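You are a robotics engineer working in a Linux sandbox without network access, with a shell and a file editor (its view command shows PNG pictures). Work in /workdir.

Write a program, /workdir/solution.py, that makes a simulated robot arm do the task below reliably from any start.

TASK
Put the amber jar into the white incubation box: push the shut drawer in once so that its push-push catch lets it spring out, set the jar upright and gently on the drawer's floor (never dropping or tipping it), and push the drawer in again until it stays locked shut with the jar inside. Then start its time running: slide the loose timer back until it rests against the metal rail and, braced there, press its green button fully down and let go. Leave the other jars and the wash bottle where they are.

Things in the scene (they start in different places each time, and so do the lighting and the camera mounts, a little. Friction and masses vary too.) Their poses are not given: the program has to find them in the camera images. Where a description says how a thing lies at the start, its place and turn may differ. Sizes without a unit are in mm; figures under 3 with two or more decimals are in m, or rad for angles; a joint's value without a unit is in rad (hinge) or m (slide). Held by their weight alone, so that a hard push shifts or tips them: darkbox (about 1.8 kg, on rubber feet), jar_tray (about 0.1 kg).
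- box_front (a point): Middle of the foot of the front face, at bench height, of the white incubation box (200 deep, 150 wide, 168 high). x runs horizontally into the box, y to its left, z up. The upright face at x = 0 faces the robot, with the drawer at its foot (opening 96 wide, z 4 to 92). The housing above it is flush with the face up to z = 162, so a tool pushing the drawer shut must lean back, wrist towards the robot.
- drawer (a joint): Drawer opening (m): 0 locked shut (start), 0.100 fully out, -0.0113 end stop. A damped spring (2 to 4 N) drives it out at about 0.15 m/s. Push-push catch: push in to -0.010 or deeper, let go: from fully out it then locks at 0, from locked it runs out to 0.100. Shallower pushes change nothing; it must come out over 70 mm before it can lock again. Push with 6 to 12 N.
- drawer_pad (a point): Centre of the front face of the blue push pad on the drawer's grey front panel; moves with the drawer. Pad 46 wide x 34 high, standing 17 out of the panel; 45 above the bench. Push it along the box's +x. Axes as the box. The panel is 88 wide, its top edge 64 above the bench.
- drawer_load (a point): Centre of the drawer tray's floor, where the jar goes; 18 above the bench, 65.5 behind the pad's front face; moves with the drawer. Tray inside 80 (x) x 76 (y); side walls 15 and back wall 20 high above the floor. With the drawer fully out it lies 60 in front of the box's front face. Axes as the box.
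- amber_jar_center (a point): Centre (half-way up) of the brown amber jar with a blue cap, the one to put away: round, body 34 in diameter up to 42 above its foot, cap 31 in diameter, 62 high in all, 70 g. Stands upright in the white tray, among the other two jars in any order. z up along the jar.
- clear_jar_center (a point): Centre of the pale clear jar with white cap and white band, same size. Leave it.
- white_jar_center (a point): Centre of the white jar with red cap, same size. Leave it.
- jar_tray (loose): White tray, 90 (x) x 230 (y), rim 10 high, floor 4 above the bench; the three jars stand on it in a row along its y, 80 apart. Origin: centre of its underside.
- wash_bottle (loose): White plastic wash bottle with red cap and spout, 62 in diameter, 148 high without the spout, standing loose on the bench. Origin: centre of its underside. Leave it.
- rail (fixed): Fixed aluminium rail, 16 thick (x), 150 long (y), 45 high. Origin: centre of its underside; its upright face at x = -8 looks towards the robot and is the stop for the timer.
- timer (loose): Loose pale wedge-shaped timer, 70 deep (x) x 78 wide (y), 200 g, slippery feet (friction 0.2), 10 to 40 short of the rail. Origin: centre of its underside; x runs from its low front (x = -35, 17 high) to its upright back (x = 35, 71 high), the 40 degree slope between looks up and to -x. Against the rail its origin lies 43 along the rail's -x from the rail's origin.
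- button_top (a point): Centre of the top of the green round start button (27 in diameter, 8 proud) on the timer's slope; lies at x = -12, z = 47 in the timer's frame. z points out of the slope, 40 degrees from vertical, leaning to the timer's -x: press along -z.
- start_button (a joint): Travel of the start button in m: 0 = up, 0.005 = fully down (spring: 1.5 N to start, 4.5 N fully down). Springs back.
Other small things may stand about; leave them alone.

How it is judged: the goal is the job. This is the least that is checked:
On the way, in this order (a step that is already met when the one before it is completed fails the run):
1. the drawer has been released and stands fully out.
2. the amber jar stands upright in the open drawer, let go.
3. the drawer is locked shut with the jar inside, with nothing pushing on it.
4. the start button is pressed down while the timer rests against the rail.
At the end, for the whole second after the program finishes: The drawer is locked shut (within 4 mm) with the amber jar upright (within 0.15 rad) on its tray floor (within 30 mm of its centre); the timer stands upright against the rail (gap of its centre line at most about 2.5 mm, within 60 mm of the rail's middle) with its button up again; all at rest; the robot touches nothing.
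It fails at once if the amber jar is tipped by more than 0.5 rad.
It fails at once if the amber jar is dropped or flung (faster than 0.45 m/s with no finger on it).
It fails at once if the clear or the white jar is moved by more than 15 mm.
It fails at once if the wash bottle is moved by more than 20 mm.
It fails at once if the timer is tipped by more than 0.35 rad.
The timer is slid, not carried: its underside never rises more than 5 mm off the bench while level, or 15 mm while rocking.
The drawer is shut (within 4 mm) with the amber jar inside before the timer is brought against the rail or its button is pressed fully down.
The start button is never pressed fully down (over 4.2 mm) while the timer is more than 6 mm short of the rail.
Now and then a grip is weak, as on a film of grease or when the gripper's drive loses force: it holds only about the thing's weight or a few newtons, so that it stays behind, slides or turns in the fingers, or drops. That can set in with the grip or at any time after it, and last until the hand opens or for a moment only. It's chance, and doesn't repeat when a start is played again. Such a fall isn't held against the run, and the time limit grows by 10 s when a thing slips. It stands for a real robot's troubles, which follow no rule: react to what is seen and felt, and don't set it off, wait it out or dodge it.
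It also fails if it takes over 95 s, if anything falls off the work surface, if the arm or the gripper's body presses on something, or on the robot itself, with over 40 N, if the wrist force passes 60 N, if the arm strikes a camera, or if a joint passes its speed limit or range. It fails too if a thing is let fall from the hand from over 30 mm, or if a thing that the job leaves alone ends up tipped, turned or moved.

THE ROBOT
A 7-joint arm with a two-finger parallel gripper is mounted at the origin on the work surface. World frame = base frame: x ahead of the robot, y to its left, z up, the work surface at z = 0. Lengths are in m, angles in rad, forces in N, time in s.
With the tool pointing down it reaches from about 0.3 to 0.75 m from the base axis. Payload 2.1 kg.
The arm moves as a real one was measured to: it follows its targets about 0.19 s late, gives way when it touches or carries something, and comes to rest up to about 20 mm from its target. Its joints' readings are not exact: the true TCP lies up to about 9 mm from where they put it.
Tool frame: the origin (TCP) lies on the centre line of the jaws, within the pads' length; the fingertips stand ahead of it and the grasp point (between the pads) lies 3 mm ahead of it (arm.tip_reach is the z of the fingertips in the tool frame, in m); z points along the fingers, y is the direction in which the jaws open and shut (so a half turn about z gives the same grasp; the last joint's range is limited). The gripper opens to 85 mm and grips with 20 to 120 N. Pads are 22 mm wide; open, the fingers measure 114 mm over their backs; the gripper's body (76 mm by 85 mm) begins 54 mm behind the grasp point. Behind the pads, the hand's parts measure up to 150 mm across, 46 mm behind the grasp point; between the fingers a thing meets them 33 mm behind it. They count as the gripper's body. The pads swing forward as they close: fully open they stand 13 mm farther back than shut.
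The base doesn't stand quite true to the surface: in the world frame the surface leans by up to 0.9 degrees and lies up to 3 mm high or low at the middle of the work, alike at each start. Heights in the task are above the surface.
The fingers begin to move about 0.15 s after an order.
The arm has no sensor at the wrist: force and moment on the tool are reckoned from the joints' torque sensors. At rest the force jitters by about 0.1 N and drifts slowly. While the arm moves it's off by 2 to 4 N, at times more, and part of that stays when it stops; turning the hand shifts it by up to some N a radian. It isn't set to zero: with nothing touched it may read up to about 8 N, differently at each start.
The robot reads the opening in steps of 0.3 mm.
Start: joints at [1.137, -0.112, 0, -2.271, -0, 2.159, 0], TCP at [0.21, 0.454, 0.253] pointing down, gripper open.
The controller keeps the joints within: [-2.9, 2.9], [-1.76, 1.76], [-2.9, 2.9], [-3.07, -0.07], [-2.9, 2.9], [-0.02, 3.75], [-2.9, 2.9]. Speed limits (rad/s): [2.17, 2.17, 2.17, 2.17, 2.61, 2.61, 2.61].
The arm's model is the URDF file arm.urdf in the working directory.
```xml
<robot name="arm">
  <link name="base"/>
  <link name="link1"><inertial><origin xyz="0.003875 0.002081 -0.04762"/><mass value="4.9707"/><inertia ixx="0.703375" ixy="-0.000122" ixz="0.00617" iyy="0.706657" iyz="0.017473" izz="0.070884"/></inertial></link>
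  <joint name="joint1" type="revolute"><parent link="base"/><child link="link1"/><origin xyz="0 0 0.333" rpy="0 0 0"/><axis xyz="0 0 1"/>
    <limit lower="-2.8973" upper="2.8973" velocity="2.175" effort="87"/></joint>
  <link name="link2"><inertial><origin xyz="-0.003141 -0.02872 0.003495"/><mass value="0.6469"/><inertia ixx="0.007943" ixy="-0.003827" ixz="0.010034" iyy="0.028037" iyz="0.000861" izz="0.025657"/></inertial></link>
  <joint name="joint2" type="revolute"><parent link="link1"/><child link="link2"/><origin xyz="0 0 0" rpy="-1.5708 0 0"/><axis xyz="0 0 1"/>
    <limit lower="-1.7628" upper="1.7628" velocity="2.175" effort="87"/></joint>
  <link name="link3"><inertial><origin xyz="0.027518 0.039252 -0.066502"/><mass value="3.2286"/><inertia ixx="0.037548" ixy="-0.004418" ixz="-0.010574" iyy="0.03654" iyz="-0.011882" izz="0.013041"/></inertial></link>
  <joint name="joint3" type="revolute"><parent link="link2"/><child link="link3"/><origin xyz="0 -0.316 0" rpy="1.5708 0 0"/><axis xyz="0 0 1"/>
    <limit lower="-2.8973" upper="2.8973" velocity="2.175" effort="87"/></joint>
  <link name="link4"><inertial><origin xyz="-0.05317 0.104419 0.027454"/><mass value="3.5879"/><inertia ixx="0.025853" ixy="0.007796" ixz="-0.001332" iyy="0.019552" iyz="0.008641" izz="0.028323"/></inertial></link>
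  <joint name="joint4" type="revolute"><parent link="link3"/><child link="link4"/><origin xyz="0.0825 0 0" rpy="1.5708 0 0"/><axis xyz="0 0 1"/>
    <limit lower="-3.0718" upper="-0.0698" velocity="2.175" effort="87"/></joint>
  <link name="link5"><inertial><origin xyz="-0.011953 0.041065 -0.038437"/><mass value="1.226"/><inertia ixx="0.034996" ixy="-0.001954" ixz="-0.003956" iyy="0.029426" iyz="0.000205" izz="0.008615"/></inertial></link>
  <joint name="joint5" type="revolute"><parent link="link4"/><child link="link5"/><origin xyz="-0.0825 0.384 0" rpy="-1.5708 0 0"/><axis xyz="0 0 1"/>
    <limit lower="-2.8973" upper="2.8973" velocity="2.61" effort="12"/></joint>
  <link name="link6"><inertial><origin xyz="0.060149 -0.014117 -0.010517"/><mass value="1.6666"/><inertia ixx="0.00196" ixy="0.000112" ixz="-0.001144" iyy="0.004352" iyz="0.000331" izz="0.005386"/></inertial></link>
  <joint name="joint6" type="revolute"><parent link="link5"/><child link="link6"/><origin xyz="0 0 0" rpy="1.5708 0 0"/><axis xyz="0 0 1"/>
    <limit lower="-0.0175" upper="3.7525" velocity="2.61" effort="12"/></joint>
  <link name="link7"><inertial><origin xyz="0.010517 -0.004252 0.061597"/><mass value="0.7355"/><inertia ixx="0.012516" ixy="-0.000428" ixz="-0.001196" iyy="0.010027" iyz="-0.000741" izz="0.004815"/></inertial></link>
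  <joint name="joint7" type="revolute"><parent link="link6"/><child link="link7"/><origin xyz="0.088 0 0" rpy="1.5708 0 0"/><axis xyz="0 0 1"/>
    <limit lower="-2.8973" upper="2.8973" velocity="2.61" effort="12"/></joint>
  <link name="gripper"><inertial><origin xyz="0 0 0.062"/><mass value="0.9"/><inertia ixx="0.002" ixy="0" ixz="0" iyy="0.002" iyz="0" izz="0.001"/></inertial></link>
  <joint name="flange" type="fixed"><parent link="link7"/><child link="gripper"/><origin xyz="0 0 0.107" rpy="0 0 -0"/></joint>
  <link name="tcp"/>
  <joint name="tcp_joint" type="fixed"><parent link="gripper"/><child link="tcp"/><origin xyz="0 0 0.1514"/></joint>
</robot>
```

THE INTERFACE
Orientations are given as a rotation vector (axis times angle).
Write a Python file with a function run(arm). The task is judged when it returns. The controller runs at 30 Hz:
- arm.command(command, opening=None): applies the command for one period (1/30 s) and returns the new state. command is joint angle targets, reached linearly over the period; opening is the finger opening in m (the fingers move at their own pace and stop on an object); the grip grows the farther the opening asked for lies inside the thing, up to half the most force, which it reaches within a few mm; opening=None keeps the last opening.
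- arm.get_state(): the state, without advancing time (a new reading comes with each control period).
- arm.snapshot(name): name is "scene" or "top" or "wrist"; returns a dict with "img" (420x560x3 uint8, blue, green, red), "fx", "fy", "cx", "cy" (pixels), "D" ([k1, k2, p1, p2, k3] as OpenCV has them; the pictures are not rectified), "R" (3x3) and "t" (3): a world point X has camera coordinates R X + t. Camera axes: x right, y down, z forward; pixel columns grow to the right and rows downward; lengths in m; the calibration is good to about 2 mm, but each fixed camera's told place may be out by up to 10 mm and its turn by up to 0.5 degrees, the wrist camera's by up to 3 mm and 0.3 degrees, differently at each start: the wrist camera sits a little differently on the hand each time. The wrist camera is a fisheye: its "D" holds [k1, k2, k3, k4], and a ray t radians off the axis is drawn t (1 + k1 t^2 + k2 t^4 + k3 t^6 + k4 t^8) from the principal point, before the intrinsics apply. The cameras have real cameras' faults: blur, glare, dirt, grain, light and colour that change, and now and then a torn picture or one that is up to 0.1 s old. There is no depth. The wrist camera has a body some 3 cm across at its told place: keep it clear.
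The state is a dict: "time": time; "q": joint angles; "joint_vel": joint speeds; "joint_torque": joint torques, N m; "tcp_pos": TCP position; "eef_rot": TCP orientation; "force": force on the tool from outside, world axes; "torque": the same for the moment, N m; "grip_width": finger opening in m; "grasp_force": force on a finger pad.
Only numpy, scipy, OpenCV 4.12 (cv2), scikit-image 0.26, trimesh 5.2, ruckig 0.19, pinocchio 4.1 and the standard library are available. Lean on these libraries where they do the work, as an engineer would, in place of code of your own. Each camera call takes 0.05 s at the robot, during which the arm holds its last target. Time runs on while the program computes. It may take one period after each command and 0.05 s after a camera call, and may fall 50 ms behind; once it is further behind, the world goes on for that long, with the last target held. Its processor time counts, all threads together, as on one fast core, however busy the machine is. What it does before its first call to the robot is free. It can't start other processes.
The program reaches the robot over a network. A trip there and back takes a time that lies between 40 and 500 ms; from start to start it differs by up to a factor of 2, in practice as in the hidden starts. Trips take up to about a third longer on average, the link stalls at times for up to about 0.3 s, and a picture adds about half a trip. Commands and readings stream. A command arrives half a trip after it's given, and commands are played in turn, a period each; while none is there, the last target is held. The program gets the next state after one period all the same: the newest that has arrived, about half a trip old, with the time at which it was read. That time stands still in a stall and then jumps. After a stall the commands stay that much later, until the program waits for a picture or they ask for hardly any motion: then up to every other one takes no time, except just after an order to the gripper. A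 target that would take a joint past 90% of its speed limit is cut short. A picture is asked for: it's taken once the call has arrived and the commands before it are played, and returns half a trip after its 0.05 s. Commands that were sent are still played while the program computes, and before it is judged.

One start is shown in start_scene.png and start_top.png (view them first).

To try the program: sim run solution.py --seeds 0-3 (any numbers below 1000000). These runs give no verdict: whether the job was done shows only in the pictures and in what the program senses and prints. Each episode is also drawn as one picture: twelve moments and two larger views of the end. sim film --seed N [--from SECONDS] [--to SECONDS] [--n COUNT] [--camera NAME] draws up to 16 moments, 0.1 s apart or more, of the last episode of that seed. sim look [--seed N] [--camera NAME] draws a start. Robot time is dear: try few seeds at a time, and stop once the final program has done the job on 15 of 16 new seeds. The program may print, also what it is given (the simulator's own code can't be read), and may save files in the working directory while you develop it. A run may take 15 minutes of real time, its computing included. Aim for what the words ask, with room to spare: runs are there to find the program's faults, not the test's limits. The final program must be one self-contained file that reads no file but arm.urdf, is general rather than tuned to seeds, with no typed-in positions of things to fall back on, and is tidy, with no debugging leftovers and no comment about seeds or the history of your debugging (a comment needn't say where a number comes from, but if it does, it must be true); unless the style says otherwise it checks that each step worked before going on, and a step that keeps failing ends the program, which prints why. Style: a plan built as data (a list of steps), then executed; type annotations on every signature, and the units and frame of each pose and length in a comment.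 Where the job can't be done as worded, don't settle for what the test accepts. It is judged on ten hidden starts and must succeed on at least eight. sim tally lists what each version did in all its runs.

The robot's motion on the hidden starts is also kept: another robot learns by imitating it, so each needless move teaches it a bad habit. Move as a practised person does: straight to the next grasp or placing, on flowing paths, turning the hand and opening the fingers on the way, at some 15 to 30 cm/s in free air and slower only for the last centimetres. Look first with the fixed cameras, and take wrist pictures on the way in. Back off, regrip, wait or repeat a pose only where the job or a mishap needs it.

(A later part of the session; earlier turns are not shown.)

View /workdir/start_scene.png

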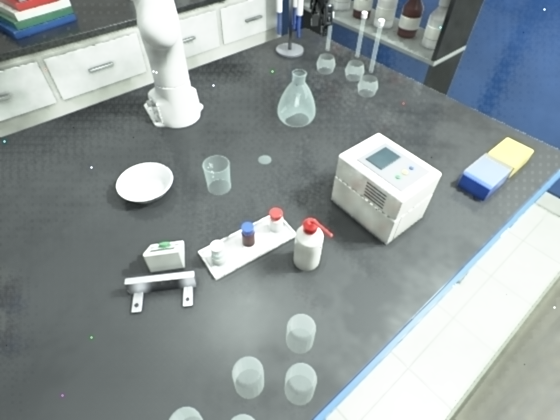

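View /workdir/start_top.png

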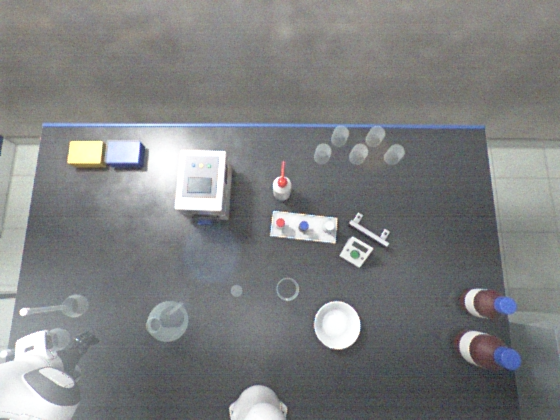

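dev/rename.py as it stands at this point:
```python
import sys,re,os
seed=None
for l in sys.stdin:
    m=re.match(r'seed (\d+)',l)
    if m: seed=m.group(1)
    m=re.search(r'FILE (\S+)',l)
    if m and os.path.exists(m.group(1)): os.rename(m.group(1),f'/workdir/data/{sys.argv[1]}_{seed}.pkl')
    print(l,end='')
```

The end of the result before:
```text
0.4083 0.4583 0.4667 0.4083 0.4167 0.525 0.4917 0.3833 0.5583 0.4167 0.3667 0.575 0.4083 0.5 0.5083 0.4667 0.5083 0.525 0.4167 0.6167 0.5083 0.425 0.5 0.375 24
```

```bash
cd /workdir; cat > dev/v0.py <<'E'
import cv2, numpy as np, pickle, time
def project(s,P,fish=False):
    c=P@s['R'].T+s['t']; z=np.maximum(c[...,2],1e-3); x=c[...,0]/z;y=c[...,1]/z; r2=x*x+y*y
    D=s['D']
    if len(D)==4:
        r=np.sqrt(r2)+1e-9;t=np.arctan(r);t2=t*t;k=t*(1+t2*(D[0]+t2*(D[1]+t2*(D[2]+t2*D[3]))))/r;u=x*k;v=y*k
    else:
        k=1+r2*(D[0]+r2*(D[1]+r2*D[4]));u=x*k+2*D[2]*x*y+D[3]*(r2+2*x*x);v=y*k+D[2]*(r2+2*y*y)+2*D[3]*x*y
    return np.stack([u*s['fx']+s['cx'],v*s['fy']+s['cy']],-1)
def ortho(s,h,xs,ys):
    X,Y=np.meshgrid(xs,ys,indexing='ij');uv=project(s,np.stack([X,Y,X*0+h],-1)).astype(np.float32)
    return cv2.remap(s['img'],uv,None,cv2.INTER_CUBIC,borderMode=cv2.BORDER_REPLICATE)
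if __name__=="__main__":
    d=pickle.load(open('data/still_8.pkl','rb'))
    o=[ortho(d[c],.168,np.arange(.85,.5,-.0005),np.arange(.40,.05,-.0005))[:700,:700] for c in('top','scene')]
    o2=[ortho(d[c],.045,np.arange(.70,.35,-.0005),np.arange(-.15,-.5,-.0005))[:700,:700] for c in('top','scene')]
    cv2.imwrite('looks/z.png',np.vstack([np.hstack(o),np.hstack(o2)]))
E
python3 dev/v0.py
```

View /workdir/looks/z.png

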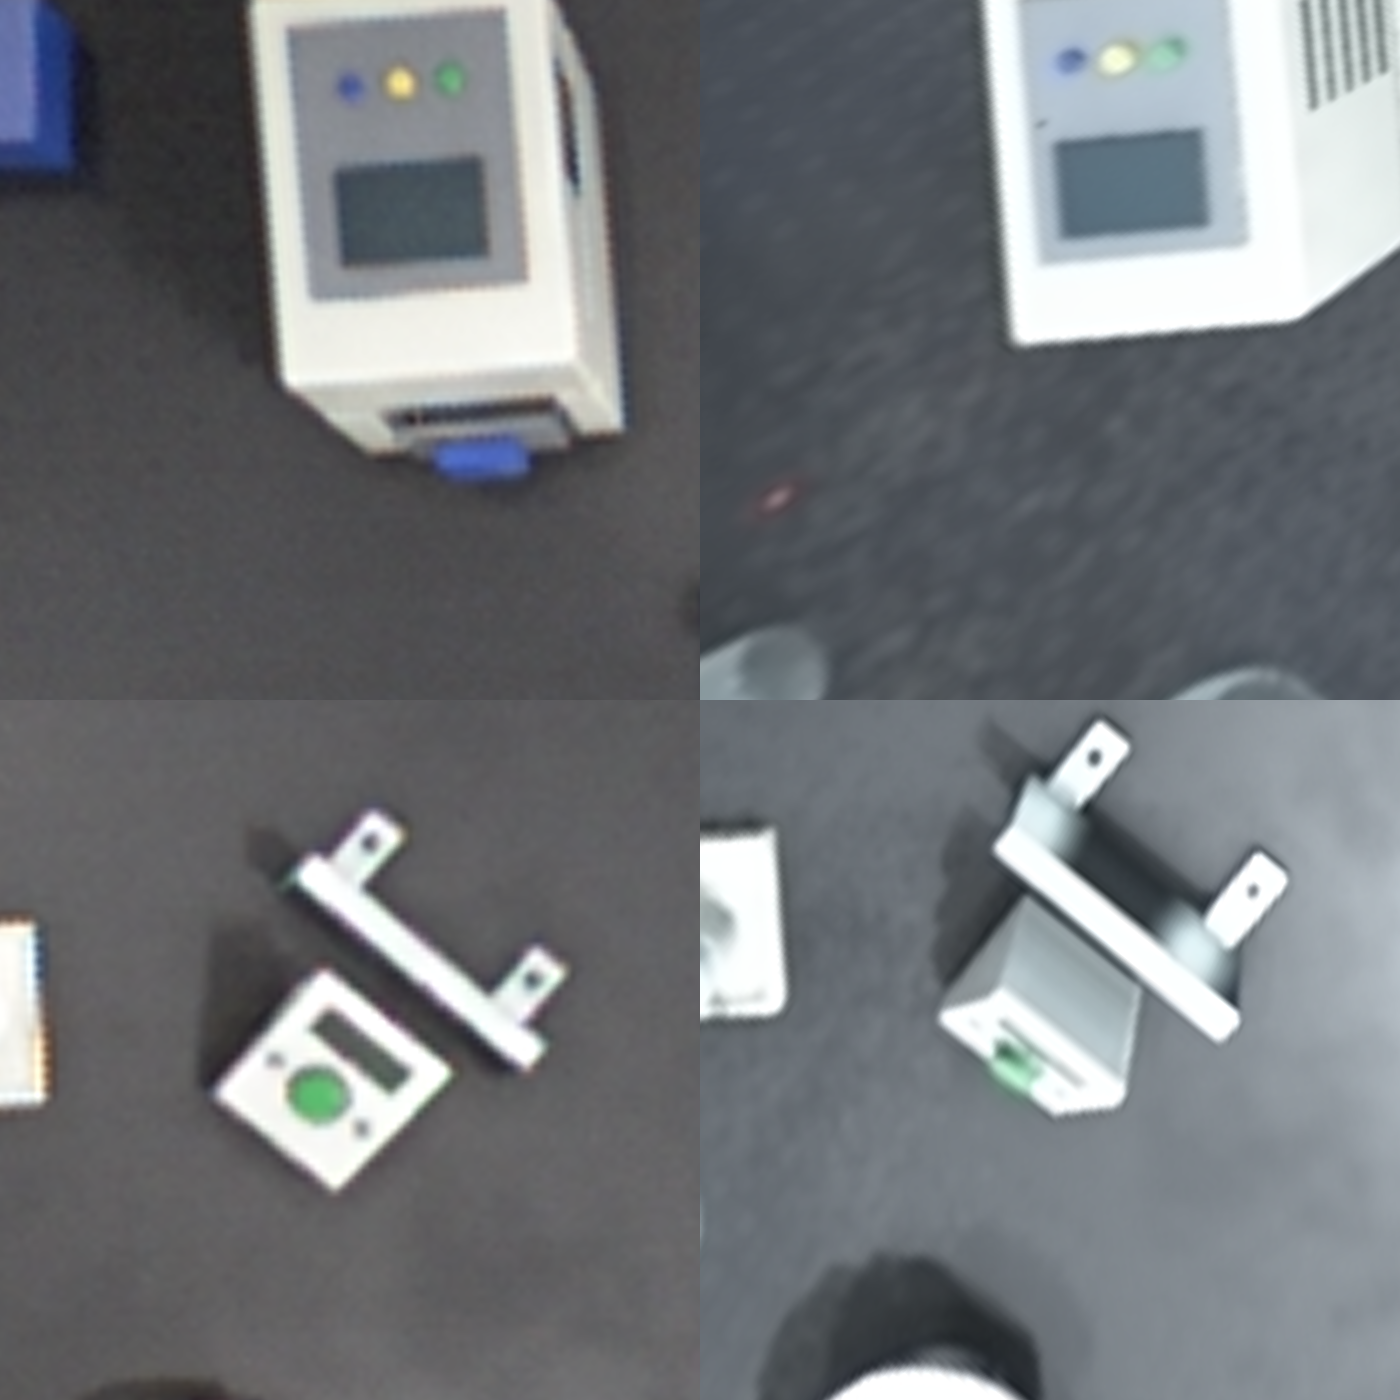

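```bash
cd /workdir; cat > dev/v1.py <<'E'
import cv2, numpy as np, pickle, time
from v0 import project
cv2.setNumThreads(1)
def outline(corners, sign, step=0.02, closed=True):
    c=np.array(corners,float); rows=[]
    for a,b in zip(c,np.roll(c,-1,0)) if closed else zip(c[:-1],c[1:]):
        L=np.linalg.norm(b-a); n=max(1,round(L/step))
        rows+=[[*(a+(b-a)*(k+.5)/n),*(sign*(b-a)/L)] for k in range(n)]
    return np.array(rows)
def rect(x0,x1,y0,y1,z0,z1=None):
    z1=z0 if z1 is None else z1
    return [(x0,y0,z0),(x1,y0,z1),(x1,y1,z1),(x0,y1,z0)]
BOX=np.vstack([outline(rect(0,.2,-.075,.075,.166),1,.035),outline(rect(.043,.18,-.054,.054,.168),-1,.03),outline(rect(.058,.108,-.036,.036,.168),-1,.03)])
TRAY=outline(rect(-.045,.045,-.115,.115,.007),1,.02)
RAIL=np.vstack([outline(rect(-.008,.008,-.075,.075,.045),1,.02)]+[outline(rect(.018,.048,y-.01,y+.01,.004),1,.012,False) for y in(-.054,.054)])
TIMER=np.vstack([outline(rect(-.035,.035,-.039,.039,.017,.071),1,.014)])
G=.004
XS=np.arange(.25,.92,G);YS=np.arange(-.6,.6,G)
def rz(a): return np.array([[np.cos(a),-np.sin(a),0],[np.sin(a),np.cos(a),0],[0,0,1]])
class Ortho:
    def __init__(s,cam):
        s.cam=cam;s.gray=cv2.GaussianBlur(cv2.cvtColor(cam['img'],cv2.COLOR_BGR2GRAY).astype(np.float32),(0,0),.7);s.c={}
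    def warp(s,img,h):
        X,Y=np.meshgrid(XS,YS,indexing='ij');uv=project(s.cam,np.stack([X,Y,X*0+h],-1)).astype(np.float32)
        return cv2.remap(img,uv,None,cv2.INTER_LINEAR,borderMode=cv2.BORDER_REPLICATE)
    def grad(s,h):
        h=round(h,2)
        if h not in s.c:
            o=s.warp(s.gray,h);gx=cv2.Sobel(o,-1,0,1)/8;gy=cv2.Sobel(o,-1,1,0)/8
            m=np.hypot(gx,gy);n=np.hypot(m,3*np.median(m[::4,::4])+5)
            s.c[h]=np.pad(np.stack([gx/n,gy/n]),((0,0),(60,60),(60,60)))
        return s.c[h]
    def scores(s,model,yaws):
        out=np.zeros((len(yaws),len(XS),len(YS)),np.float32)
        for o,a in zip(out,yaws):
            P=model[:,:3]@rz(a).T;T=model[:,3:]@rz(a).T
            for p,t in zip(P,T):
                i=60+round(p[0]/G);j=60+round(p[1]/G);g=s.grad(p[2])[:,i:i+len(XS),j:j+len(YS)]
                cv2.scaleAdd(g[0],-t[1],o,o);cv2.scaleAdd(g[1],t[0],o,o)
        return out/len(model)
def find(os_,model,yaws,mask=None):
    S=[o.scores(model,yaws) for o in os_]
    k=np.ones((9,9),np.uint8)
    tot=sum(np.array([cv2.dilate(l,k) for l in s]) for s in S)
    if mask is not None: tot=tot*mask
    a,i,j=np.unravel_index(tot.argmax(),tot.shape);res=[]
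    for s in S:
        a0,i0,j0=max(a-1,0),max(i-4,0),max(j-4,0)
        w=s[a0:a+2,i0:i+5,j0:j+5];b,u,v=np.unravel_index(w.argmax(),w.shape)
        res.append([XS[i0+u],YS[j0+v],yaws[a0+b],w.max()])
    t2=tot.max(0);t2[max(i-15,0):i+15,max(j-15,0):j+15]=0
    return np.array(res),t2.max()/len(os_)
def survey(d):
    os_=[Ortho(d[c]) for c in('top','scene')];out={}
    out['box']=find(os_,BOX,np.arange(-.6,.81,.05))
    out['tray']=find(os_,TRAY,np.arange(-.7,.71,.05))
    out['rail']=find(os_,RAIL,np.arange(-1.3,.5,.06))
    r=out['rail'][0][0];c=r[:2]+(rz(r[2])@[-.068,0,0])[:2]
    mask=np.hypot(XS[:,None]-c[0],YS[None]-c[1])<.05
    out['timer']=find(os_[:1],TIMER,r[2]+np.arange(-.4,.41,.08),mask)
    return out
if __name__=="__main__":
    np.set_printoptions(precision=3,suppress=True,linewidth=220)
    ims=[]
    for sd in range(24):
        d=pickle.load(open(f'data/still_{sd}.pkl','rb'));t=time.process_time();o=survey(d);t=time.process_time()-t
        print(sd,'%.2f'%t,*[f"{k} {v[0][0]} {v[0][-1,3]:.2f} {v[1]:.2f}" for k,v in o.items()], (o['box'][0][1]-o['box'][0][0])[:3])
        im=cv2.resize(d['top']['img'],None,fx=1.3,fy=1.3)
        for k,m in(('box',BOX),('tray',TRAY),('rail',RAIL),('timer',TIMER)):
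            r=o[k][0][0]
            for u in project(d['top'],m[:,:3]@rz(r[2]).T+[r[0],r[1],0]): cv2.circle(im,tuple(np.round(u*1.3).astype(int)),1,(0,0,255),-1)
        ims.append(im[130:380,180:540])
    cv2.imwrite('looks/m.png',np.vstack([np.hstack(ims[i*4:i*4+4]) for i in range(6)]))
E
PYTHONPATH=dev python3 dev/v1.py
```

View /workdir/looks/m.png

```text
Traceback (most recent call last):
  File "/workdir/dev/v1.py", line 1, in <module>
    import cv2, numpy as np, pickle, time
ModuleNotFoundError: No module named 'cv2'
```

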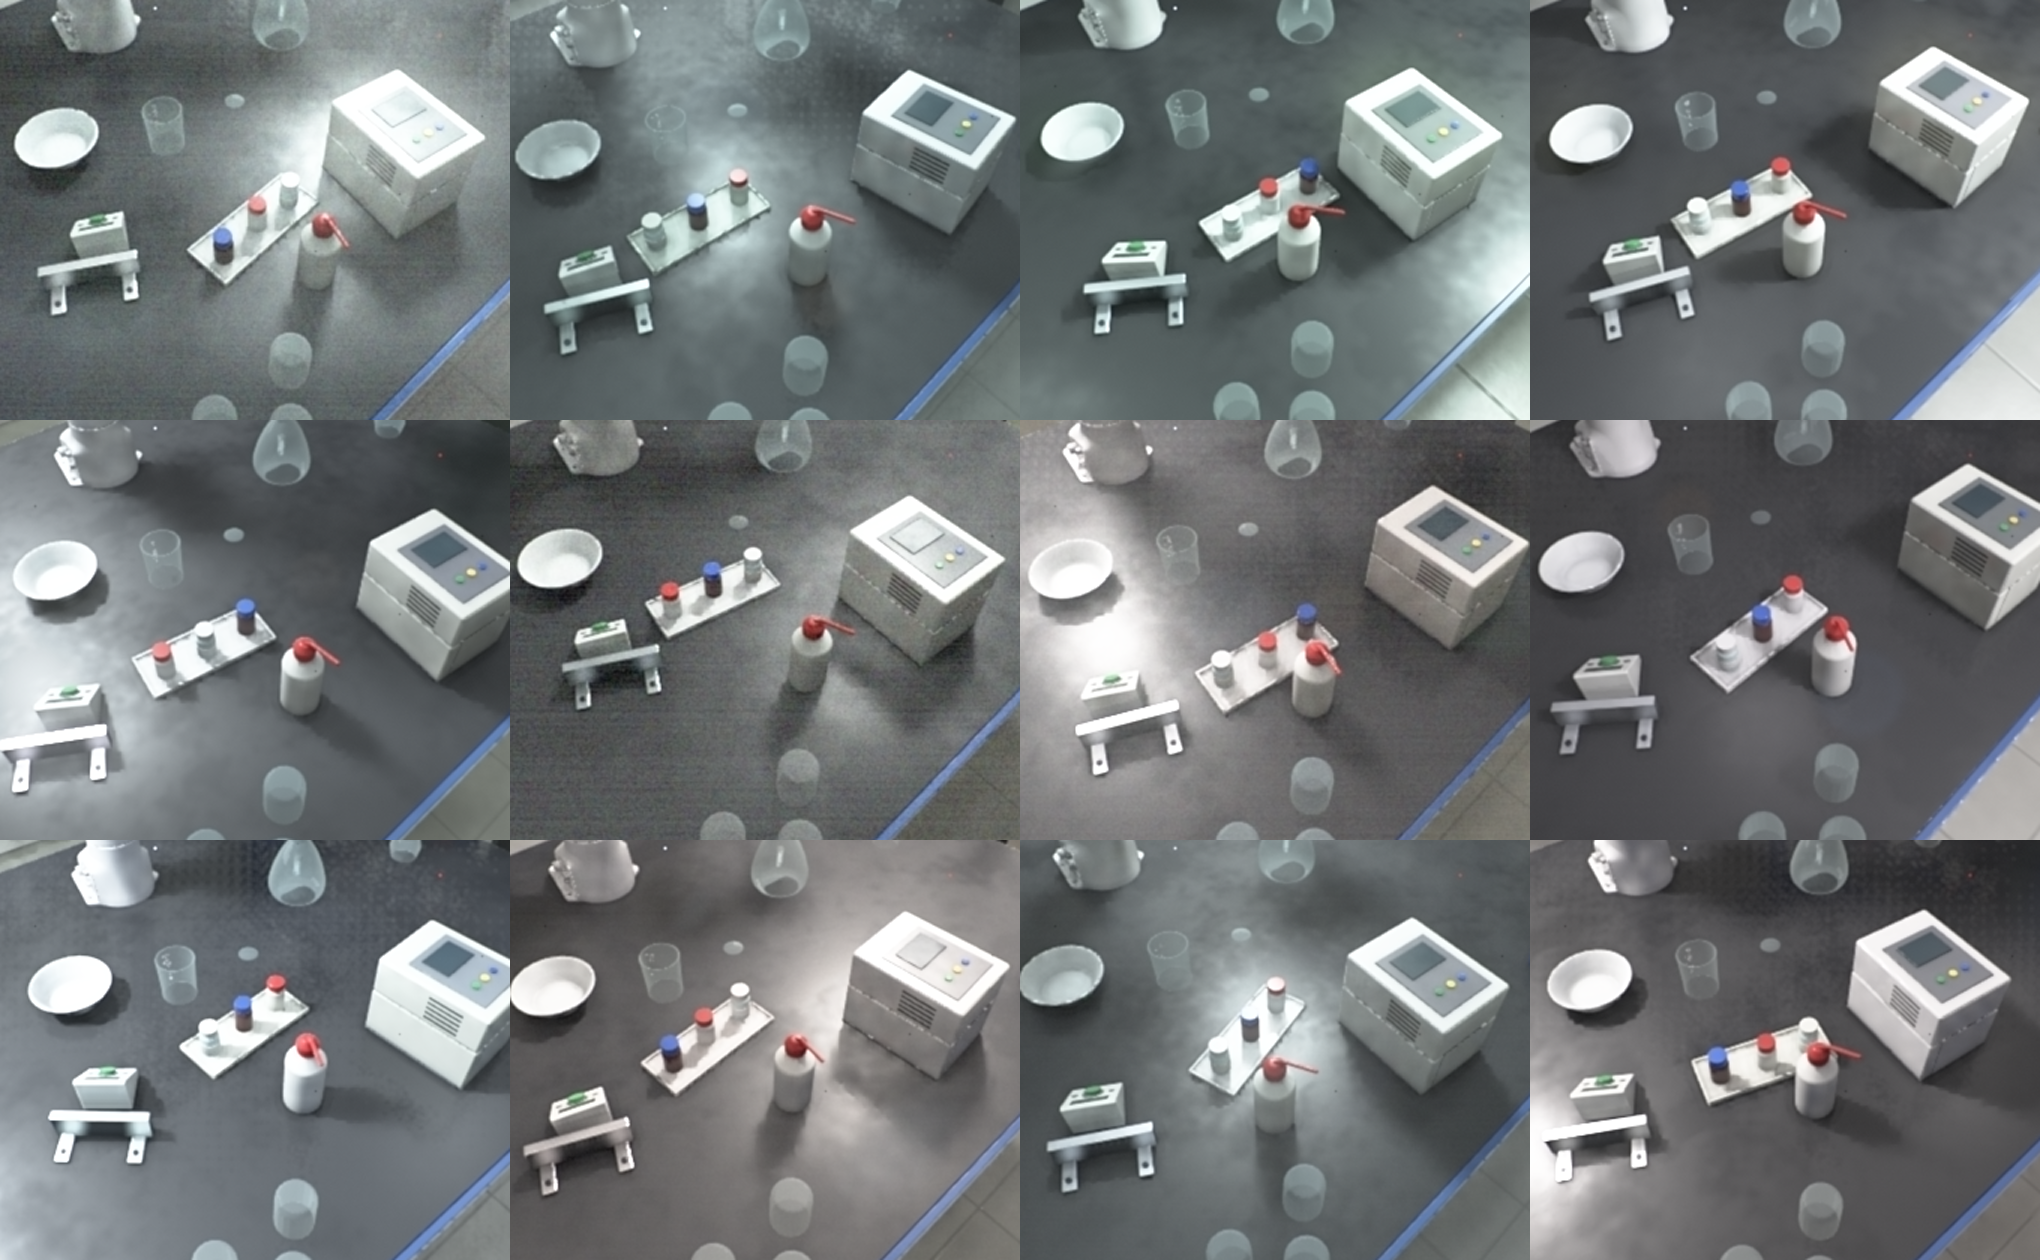

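```bash
cd /workdir; python3 dev/v1.py
```

```text
0 0.57 box [ 0.63   0.16  -0.1    0.943] 0.66 0.43 tray [ 0.646 -0.092  0.1    0.962] 0.80 0.66 rail [ 0.554 -0.356 -0.46   0.845] 0.80 0.45 timer [ 0.498 -0.3   -0.38   0.875] 0.87 0.58 [-0.004  0.     0.   ]
1 0.29 box [0.638 0.184 0.15  0.843] 0.93 0.39 tray [ 0.546 -0.144 -0.1    0.984] 0.59 0.60 rail [ 0.582 -0.356 -0.46   0.898] 0.92 0.39 timer [ 0.514 -0.332 -0.3    0.875] 0.87 0.54 [ 0.02 -0.02  0.  ]
2 0.27 box [ 0.638  0.136 -0.1    0.934] 0.92 0.43 tray [ 0.63  -0.092 -0.1    0.96 ] 0.79 0.54 rail [ 0.63  -0.356 -0.58   0.764] 0.95 0.49 timer [ 0.578 -0.32  -0.66   0.866] 0.87 0.33 [-0.004 -0.004  0.   ]
3 0.30 box [0.61  0.2   0.05  0.707] 0.91 0.37 tray [ 0.574 -0.144 -0.15   0.975] 0.82 0.63 rail [ 0.618 -0.368 -0.4    0.81 ] 0.95 0.44 timer [ 0.55  -0.34  -0.48   0.873] 0.87 0.51 [ 0.008 -0.008  0.   ]
4 0.31 box [ 0.67   0.196 -0.1    0.96 ] 0.92 0.51 tray [ 0.566 -0.14  -0.15   0.982] 0.87 0.61 rail [ 0.578 -0.42  -0.52   0.924] 0.88 0.42 timer [ 0.526 -0.364 -0.6    0.871] 0.87 -0.00 [0.004 0.    0.   ]
5 0.34 box [ 0.646  0.156 -0.05   0.908] 0.77 0.37 tray [ 0.498 -0.084 -0.2    0.983] 0.76 0.56 rail [ 0.526 -0.308 -0.46   0.859] 0.84 0.42 timer [ 0.466 -0.288 -0.38   0.869] 0.87 0.42 [ 0.012 -0.008  0.   ]
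6 0.33 box [0.634 0.208 0.    0.887] 0.91 0.45 tray [ 0.642 -0.112 -0.1    0.944] 0.72 0.57 rail [ 0.61  -0.356 -0.46   0.796] 0.86 0.44 timer [ 0.538 -0.34  -0.46   0.84 ] 0.84 0.47 [ 0.012 -0.004  0.   ]
7 0.33 box [ 0.654  0.236 -0.05   0.952] 0.93 0.48 tray [ 0.598 -0.12   0.05   0.975] 0.87 0.64 rail [ 0.562 -0.392 -0.7    0.844] 0.91 0.43 timer [ 0.506 -0.348 -0.62   0.863] 0.86 0.57 [ 0.008 -0.004  0.   ]
8 0.34 box [0.662 0.184 0.1   0.963] 0.84 0.41 tray [ 0.538 -0.056  0.05   0.985] 0.80 0.55 rail [ 0.574 -0.364 -0.7    0.86 ] 0.89 0.42 timer [ 0.51  -0.316 -0.7    0.863] 0.86 0.61 [ 0.02  -0.016  0.   ]
9 0.35 box [0.658 0.176 0.1   0.5  ] 0.74 0.32 tray [ 0.55  -0.104  0.05   0.88 ] 0.75 0.55 rail [ 0.59  -0.38  -0.4    0.772] 0.86 0.41 timer [ 0.538 -0.344 -0.32   0.773] 0.77 0.00 [-0.012 -0.004  0.   ]
10 0.35 box [ 0.666  0.132 -0.1    0.883] 0.95 0.43 tray [ 0.586 -0.08   0.25   0.983] 0.78 0.63 rail [ 0.606 -0.38  -0.52   0.898] 0.93 0.43 timer [ 0.534 -0.348 -0.52   0.869] 0.87 0.57 [0.012 0.004 0.   ]
11 0.34 box [ 0.586  0.156 -0.1    0.75 ] 0.89 0.38 tray [ 0.586 -0.108 -0.3    0.876] 0.74 0.54 rail [ 0.55  -0.396 -0.52   0.783] 0.81 0.39 timer [ 0.486 -0.348 -0.52   0.656] 0.66 0.41 [ 0.016 -0.016  0.   ]
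12 0.35 box [ 0.614  0.284 -0.1    0.88 ] 0.84 0.34 tray [ 0.518 -0.096 -0.15   0.984] 0.87 0.54 rail [ 0.598 -0.38  -0.7    0.798] 0.87 0.46 timer [ 0.554 -0.336 -0.7    0.808] 0.81 0.26 [ 0.012 -0.028  0.05 ]
13 0.35 box [ 0.646  0.24  -0.05   0.922] 0.89 0.39 tray [ 0.502 -0.012 -0.05   0.967] 0.77 0.57 rail [ 0.614 -0.312 -0.46   0.789] 0.91 0.43 timer [ 0.55  -0.3   -0.3    0.849] 0.85 0.41 [ 0.    -0.016  0.   ]
14 0.36 box [0.658 0.168 0.15  0.906] 0.84 0.43 tray [ 0.614 -0.06   0.1    0.974] 0.86 0.62 rail [ 0.578 -0.408 -0.46   0.819] 0.87 0.42 timer [ 0.498 -0.38  -0.54   0.873] 0.87 0.52 [ 0.004 -0.004 -0.05 ]
15 0.34 box [ 0.658  0.172 -0.1    0.945] 0.93 0.40 tray [ 0.554 -0.12  -0.1    0.979] 0.82 0.58 rail [ 0.582 -0.404 -0.4    0.802] 0.92 0.45 timer [ 0.522 -0.38  -0.48   0.862] 0.86 0.50 [ 0.008 -0.016  0.   ]
16 0.35 box [0.654 0.124 0.    0.874] 0.91 0.45 tray [ 0.626 -0.124  0.15   0.971] 0.81 0.60 rail [ 0.522 -0.36  -0.64   0.789] 0.92 0.47 timer [ 0.47  -0.304 -0.56   0.857] 0.86 0.61 [ 0.02   0.004 -0.05 ]
17 0.34 box [0.674 0.124 0.    0.951] 0.72 0.36 tray [ 0.558 -0.1    0.05   0.986] 0.83 0.61 rail [ 0.53  -0.392 -0.4    0.896] 0.95 0.44 timer [ 0.458 -0.372 -0.32   0.861] 0.86 0.59 [ 0.024 -0.016  0.   ]
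18 0.35 box [ 0.63   0.164 -0.1    0.539] 0.92 0.33 tray [ 0.558 -0.064  0.     0.957] 0.73 0.57 rail [ 0.542 -0.388 -0.4    0.778] 0.87 0.41 timer [ 0.466 -0.36  -0.32   0.828] 0.83 0.40 [ 0.02  -0.012  0.   ]
19 0.27 box [ 0.674  0.188 -0.1    0.938] 0.85 0.39 tray [ 0.606 -0.084 -0.05   0.989] 0.76 0.56 rail [ 0.618 -0.348 -0.4    0.875] 0.93 0.47 timer [ 0.554 -0.32  -0.48   0.871] 0.87 0.60 [-0.008 -0.016  0.   ]
20 0.31 box [0.63  0.16  0.    0.939] 0.92 0.42 tray [ 0.594 -0.164  0.2    0.971] 0.85 0.62 rail [ 0.594 -0.408 -0.46   0.85 ] 0.94 0.43 timer [ 0.53  -0.376 -0.38   0.858] 0.86 0.48 [ 0.012 -0.008  0.   ]
21 0.31 box [ 0.662  0.232 -0.1    0.758] 0.94 0.37 tray [ 0.602 -0.088 -0.3    0.979] 0.86 0.65 rail [ 0.574 -0.324 -0.58   0.857] 0.84 0.45 timer [ 0.522 -0.272 -0.58   0.87 ] 0.87 0.62 [-0.008 -0.008  0.   ]
22 0.33 box [0.658 0.12  0.05  0.636] 0.91 0.40 tray [ 0.57  -0.056  0.05   0.943] 0.80 0.61 rail [ 0.538 -0.388 -0.46   0.81 ] 0.90 0.42 timer [ 0.478 -0.34  -0.38   0.841] 0.84 0.57 [0.004 0.    0.   ]
23 0.29 box [ 0.634  0.256 -0.1    0.964] 0.95 0.48 tray [ 0.606 -0.092 -0.1    0.974] 0.85 0.60 rail [ 0.586 -0.428 -0.4    0.852] 0.93 0.43 timer [ 0.514 -0.384 -0.32   0.87 ] 0.87 0.60 [0.004 0.004 0.   ]
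```

View /workdir/looks/m.png

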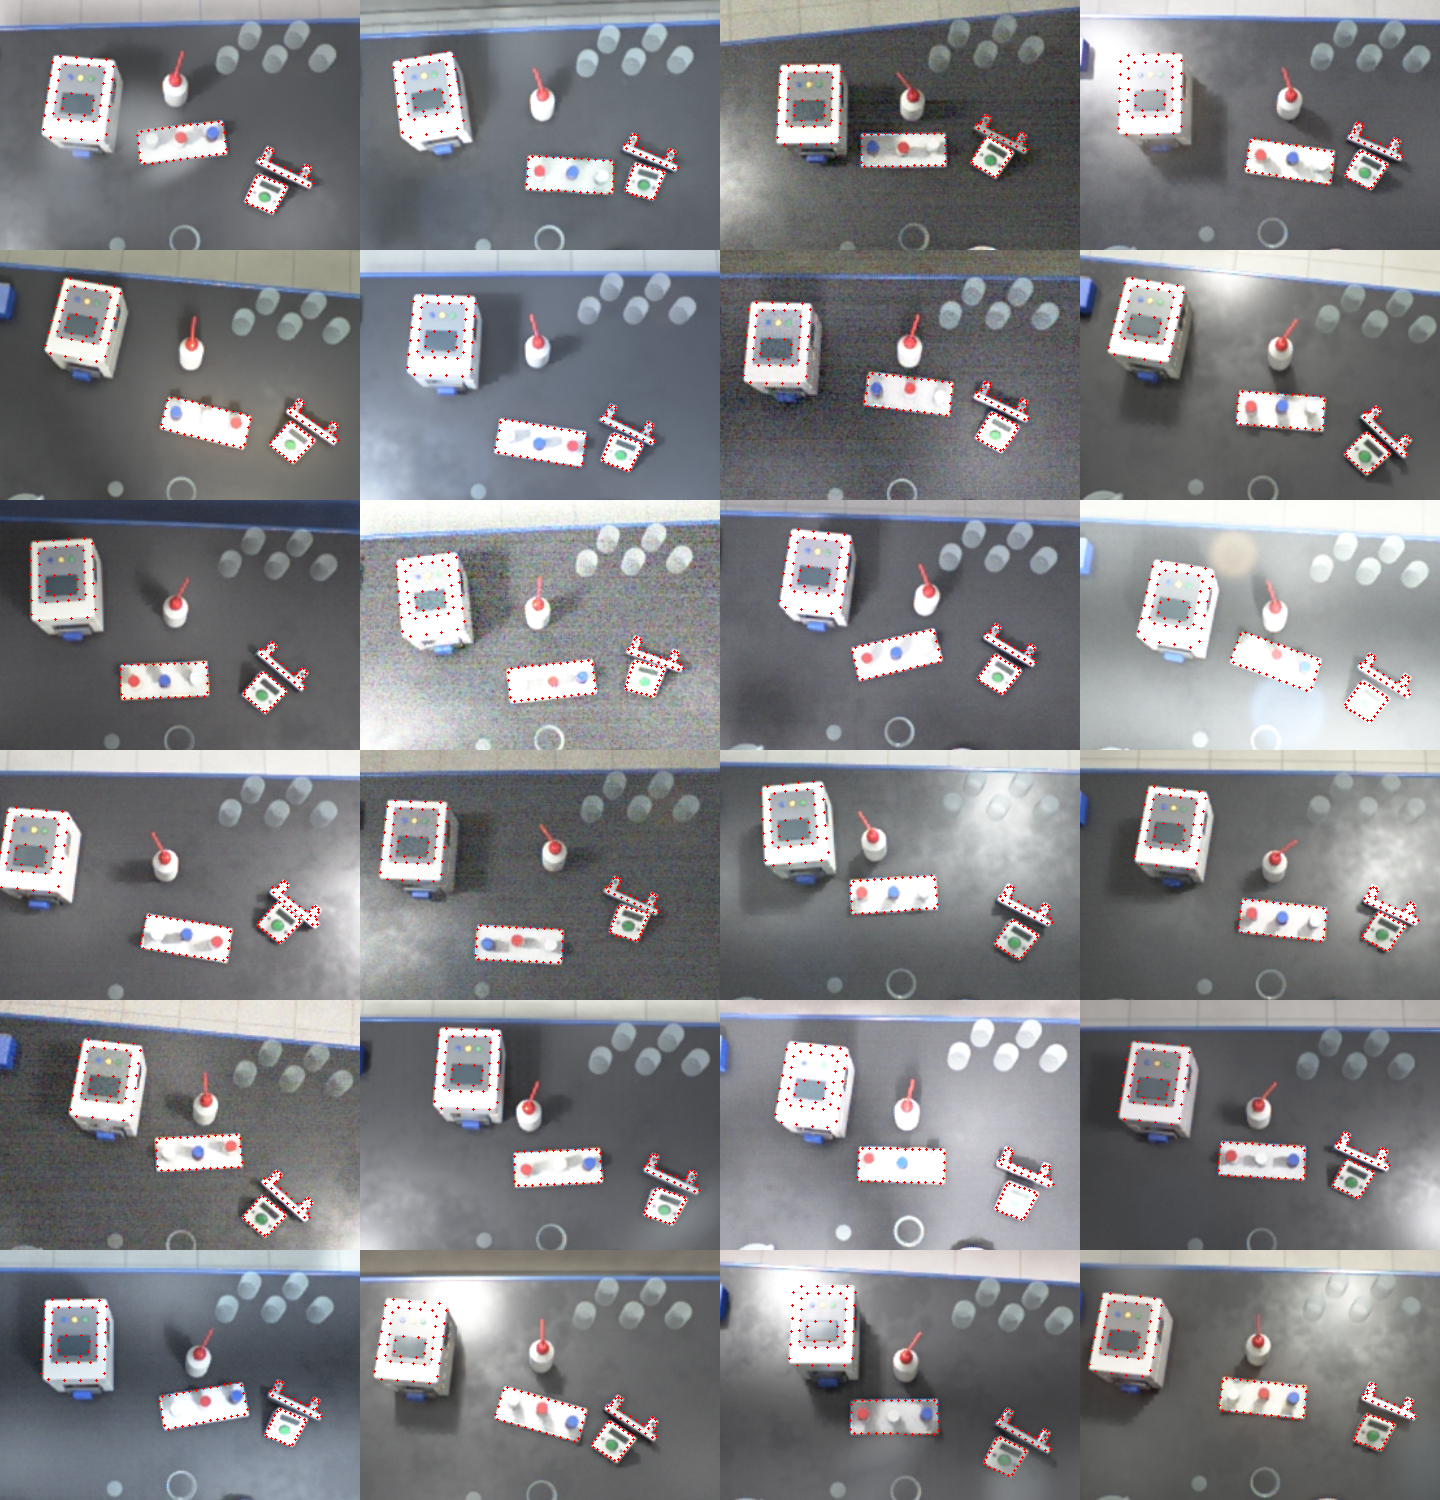

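```bash
cd /workdir; cat > dev/tail1.py <<'E'

import pinocchio as pin
from scipy.spatial.transform import Rotation as Rot, Slerp
from scipy.interpolate import CubicSpline
M=pin.buildModelFromUrdf('arm.urdf');Dt=M.createData();F=M.getFrameId('tcp')
def fk(q):
    pin.framesForwardKinematics(M,Dt,q);return Dt.oMf[F].translation.copy(),Dt.oMf[F].rotation.copy()
def ik(p,R,q):
    q=q.copy()
    for it in range(4):
        p0,R0=fk(q);e=np.r_[p-p0,pin.log3(R@R0.T)]
        J=pin.computeFrameJacobian(M,Dt,q,F,pin.LOCAL_WORLD_ALIGNED)
        Jp=J.T@np.linalg.inv(J@J.T+1e-5*np.eye(6));n=np.zeros(7);n[2]=-.05*q[2]*(it==0)
        q+=Jp@e+n-Jp@(J@n)
    return q
def tool(yaw,lean): return rz(yaw)@Rot.from_rotvec([0,-lean,0]).as_matrix()@np.diag([1.,-1,-1])
def run(arm):
    d={n:arm.snapshot(n) for n in ("top","scene")};o=survey(d)
    P={k:v[0][:,:3].mean(0) for k,v in o.items()};d['P']=P
    log=[];pics=[];q=arm.get_state()['q'].copy()
    def hold(n,op):
        for k in range(n): log.append((q.copy(),arm.command(q,op)))
    def go(pts,R1,T,op):
        nonlocal q
        p0,R0=fk(q);pts=np.array([p0]+pts);s=np.r_[0,np.cumsum(np.linalg.norm(np.diff(pts,axis=0),axis=1))];sp=CubicSpline(s/s[-1],pts,bc_type='natural')
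        sl=Slerp([0,1],Rot.from_matrix([R0,R1]));n=int(T*30)
        for k in range(1,n+1):
            u=k/n;u=min(1,u**3*(10-15*u+6*u*u));q=ik(sp(u),sl(u).as_matrix(),q);log.append((q.copy(),arm.command(q,op)))
    def pic(tag,cam='wrist'):
        s=arm.snapshot(cam);pics.append((tag,len(log),s,arm.get_state()))
    def at(k,v): return np.r_[P[k][:2],0]+rz(P[k][2])@v
    go([at('box',[-.2,.05,.24]),at('box',[-.11,0,.10])],tool(P['box'][2],.52),2.6,0.)
    pic('box0');hold(20,0.);pic('box1');pic('box1s','scene')
    go([at('box',[-.085,0,.075])],tool(P['box'][2],.52),1,0.);hold(15,0.);pic('box2')
    go([at('box',[-.15,-.08,.17]),at('tray',[-.01,0,.14])],tool(P['box'][2],0),2,.056)
    pic('jar0');hold(20,.056);pic('jar1');pic('jar1s','scene')
    go([at('timer',[-.05,.1,.19]),at('timer',[-.085,0,.095])],tool(P['rail'][2],.70),2.2,0)
    pic('tim0');hold(20,0);pic('tim1');pic('tim1s','scene')
    d['log']=log;d['pics']=pics
    f=f'/workdir/data/p_{time.time_ns()}.pkl';pickle.dump(d,open(f,'wb')); print("FILE",f)
E
(sed '/^if __name__/,$d' dev/v0.py; sed '/^if __name__/,$d;/^from v0/d' dev/v1.py; cat dev/tail1.py) > dev/probe1.py
time sim run dev/probe1.py --seeds 1-3 | python3 dev/rename.py move
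python3 -c "
import pickle,cv2,numpy as np
rows=[]
for s in (1,2,3):
    d=pickle.load(open(f'data/move_{s}.pkl','rb'));p={t:x for t,_,x,_ in d['pics']}
    rows.append(np.hstack([p[k]['img'] for k in ('box1','box2','jar1','tim1')]))
cv2.imwrite('looks/m.png',np.vstack(rows))"
```

View /workdir/looks/m.png

```text
seed 1: ran (15.26 s, 0.17 s of it while the program computed)
  peaks (forces smoothed over 0.04 s; joint_speed as a share of its limit): {'wrist_N': 1.74, 'joint_speed': 0.91}
  printed:
    FILE /workdir/data/p_1799216510842723091.pkl
seed 2: ran (14.72 s, 0.19 s of it while the program computed)
  peaks (forces smoothed over 0.04 s; joint_speed as a share of its limit): {'wrist_N': 1.93, 'joint_speed': 0.9}
  printed:
    FILE /workdir/data/p_1799216509731764562.pkl
seed 3: ran (14.96 s, 0.16 s of it while the program computed)
  peaks (forces smoothed over 0.04 s; joint_speed as a share of its limit): {'wrist_N': 2.68, 'joint_speed': 0.9}
  printed:
    FILE /workdir/data/p_1799216509464939021.pkl
seed 1 drawn, picture: /workdir/pics/film_29_1.png
seed 2 drawn, picture: /workdir/pics/film_29_2.png
seed 3 drawn, picture: /workdir/pics/film_29_3.png
3 run

real	0m32.335s
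user	0m0.069s
sys	0m0.028s
```

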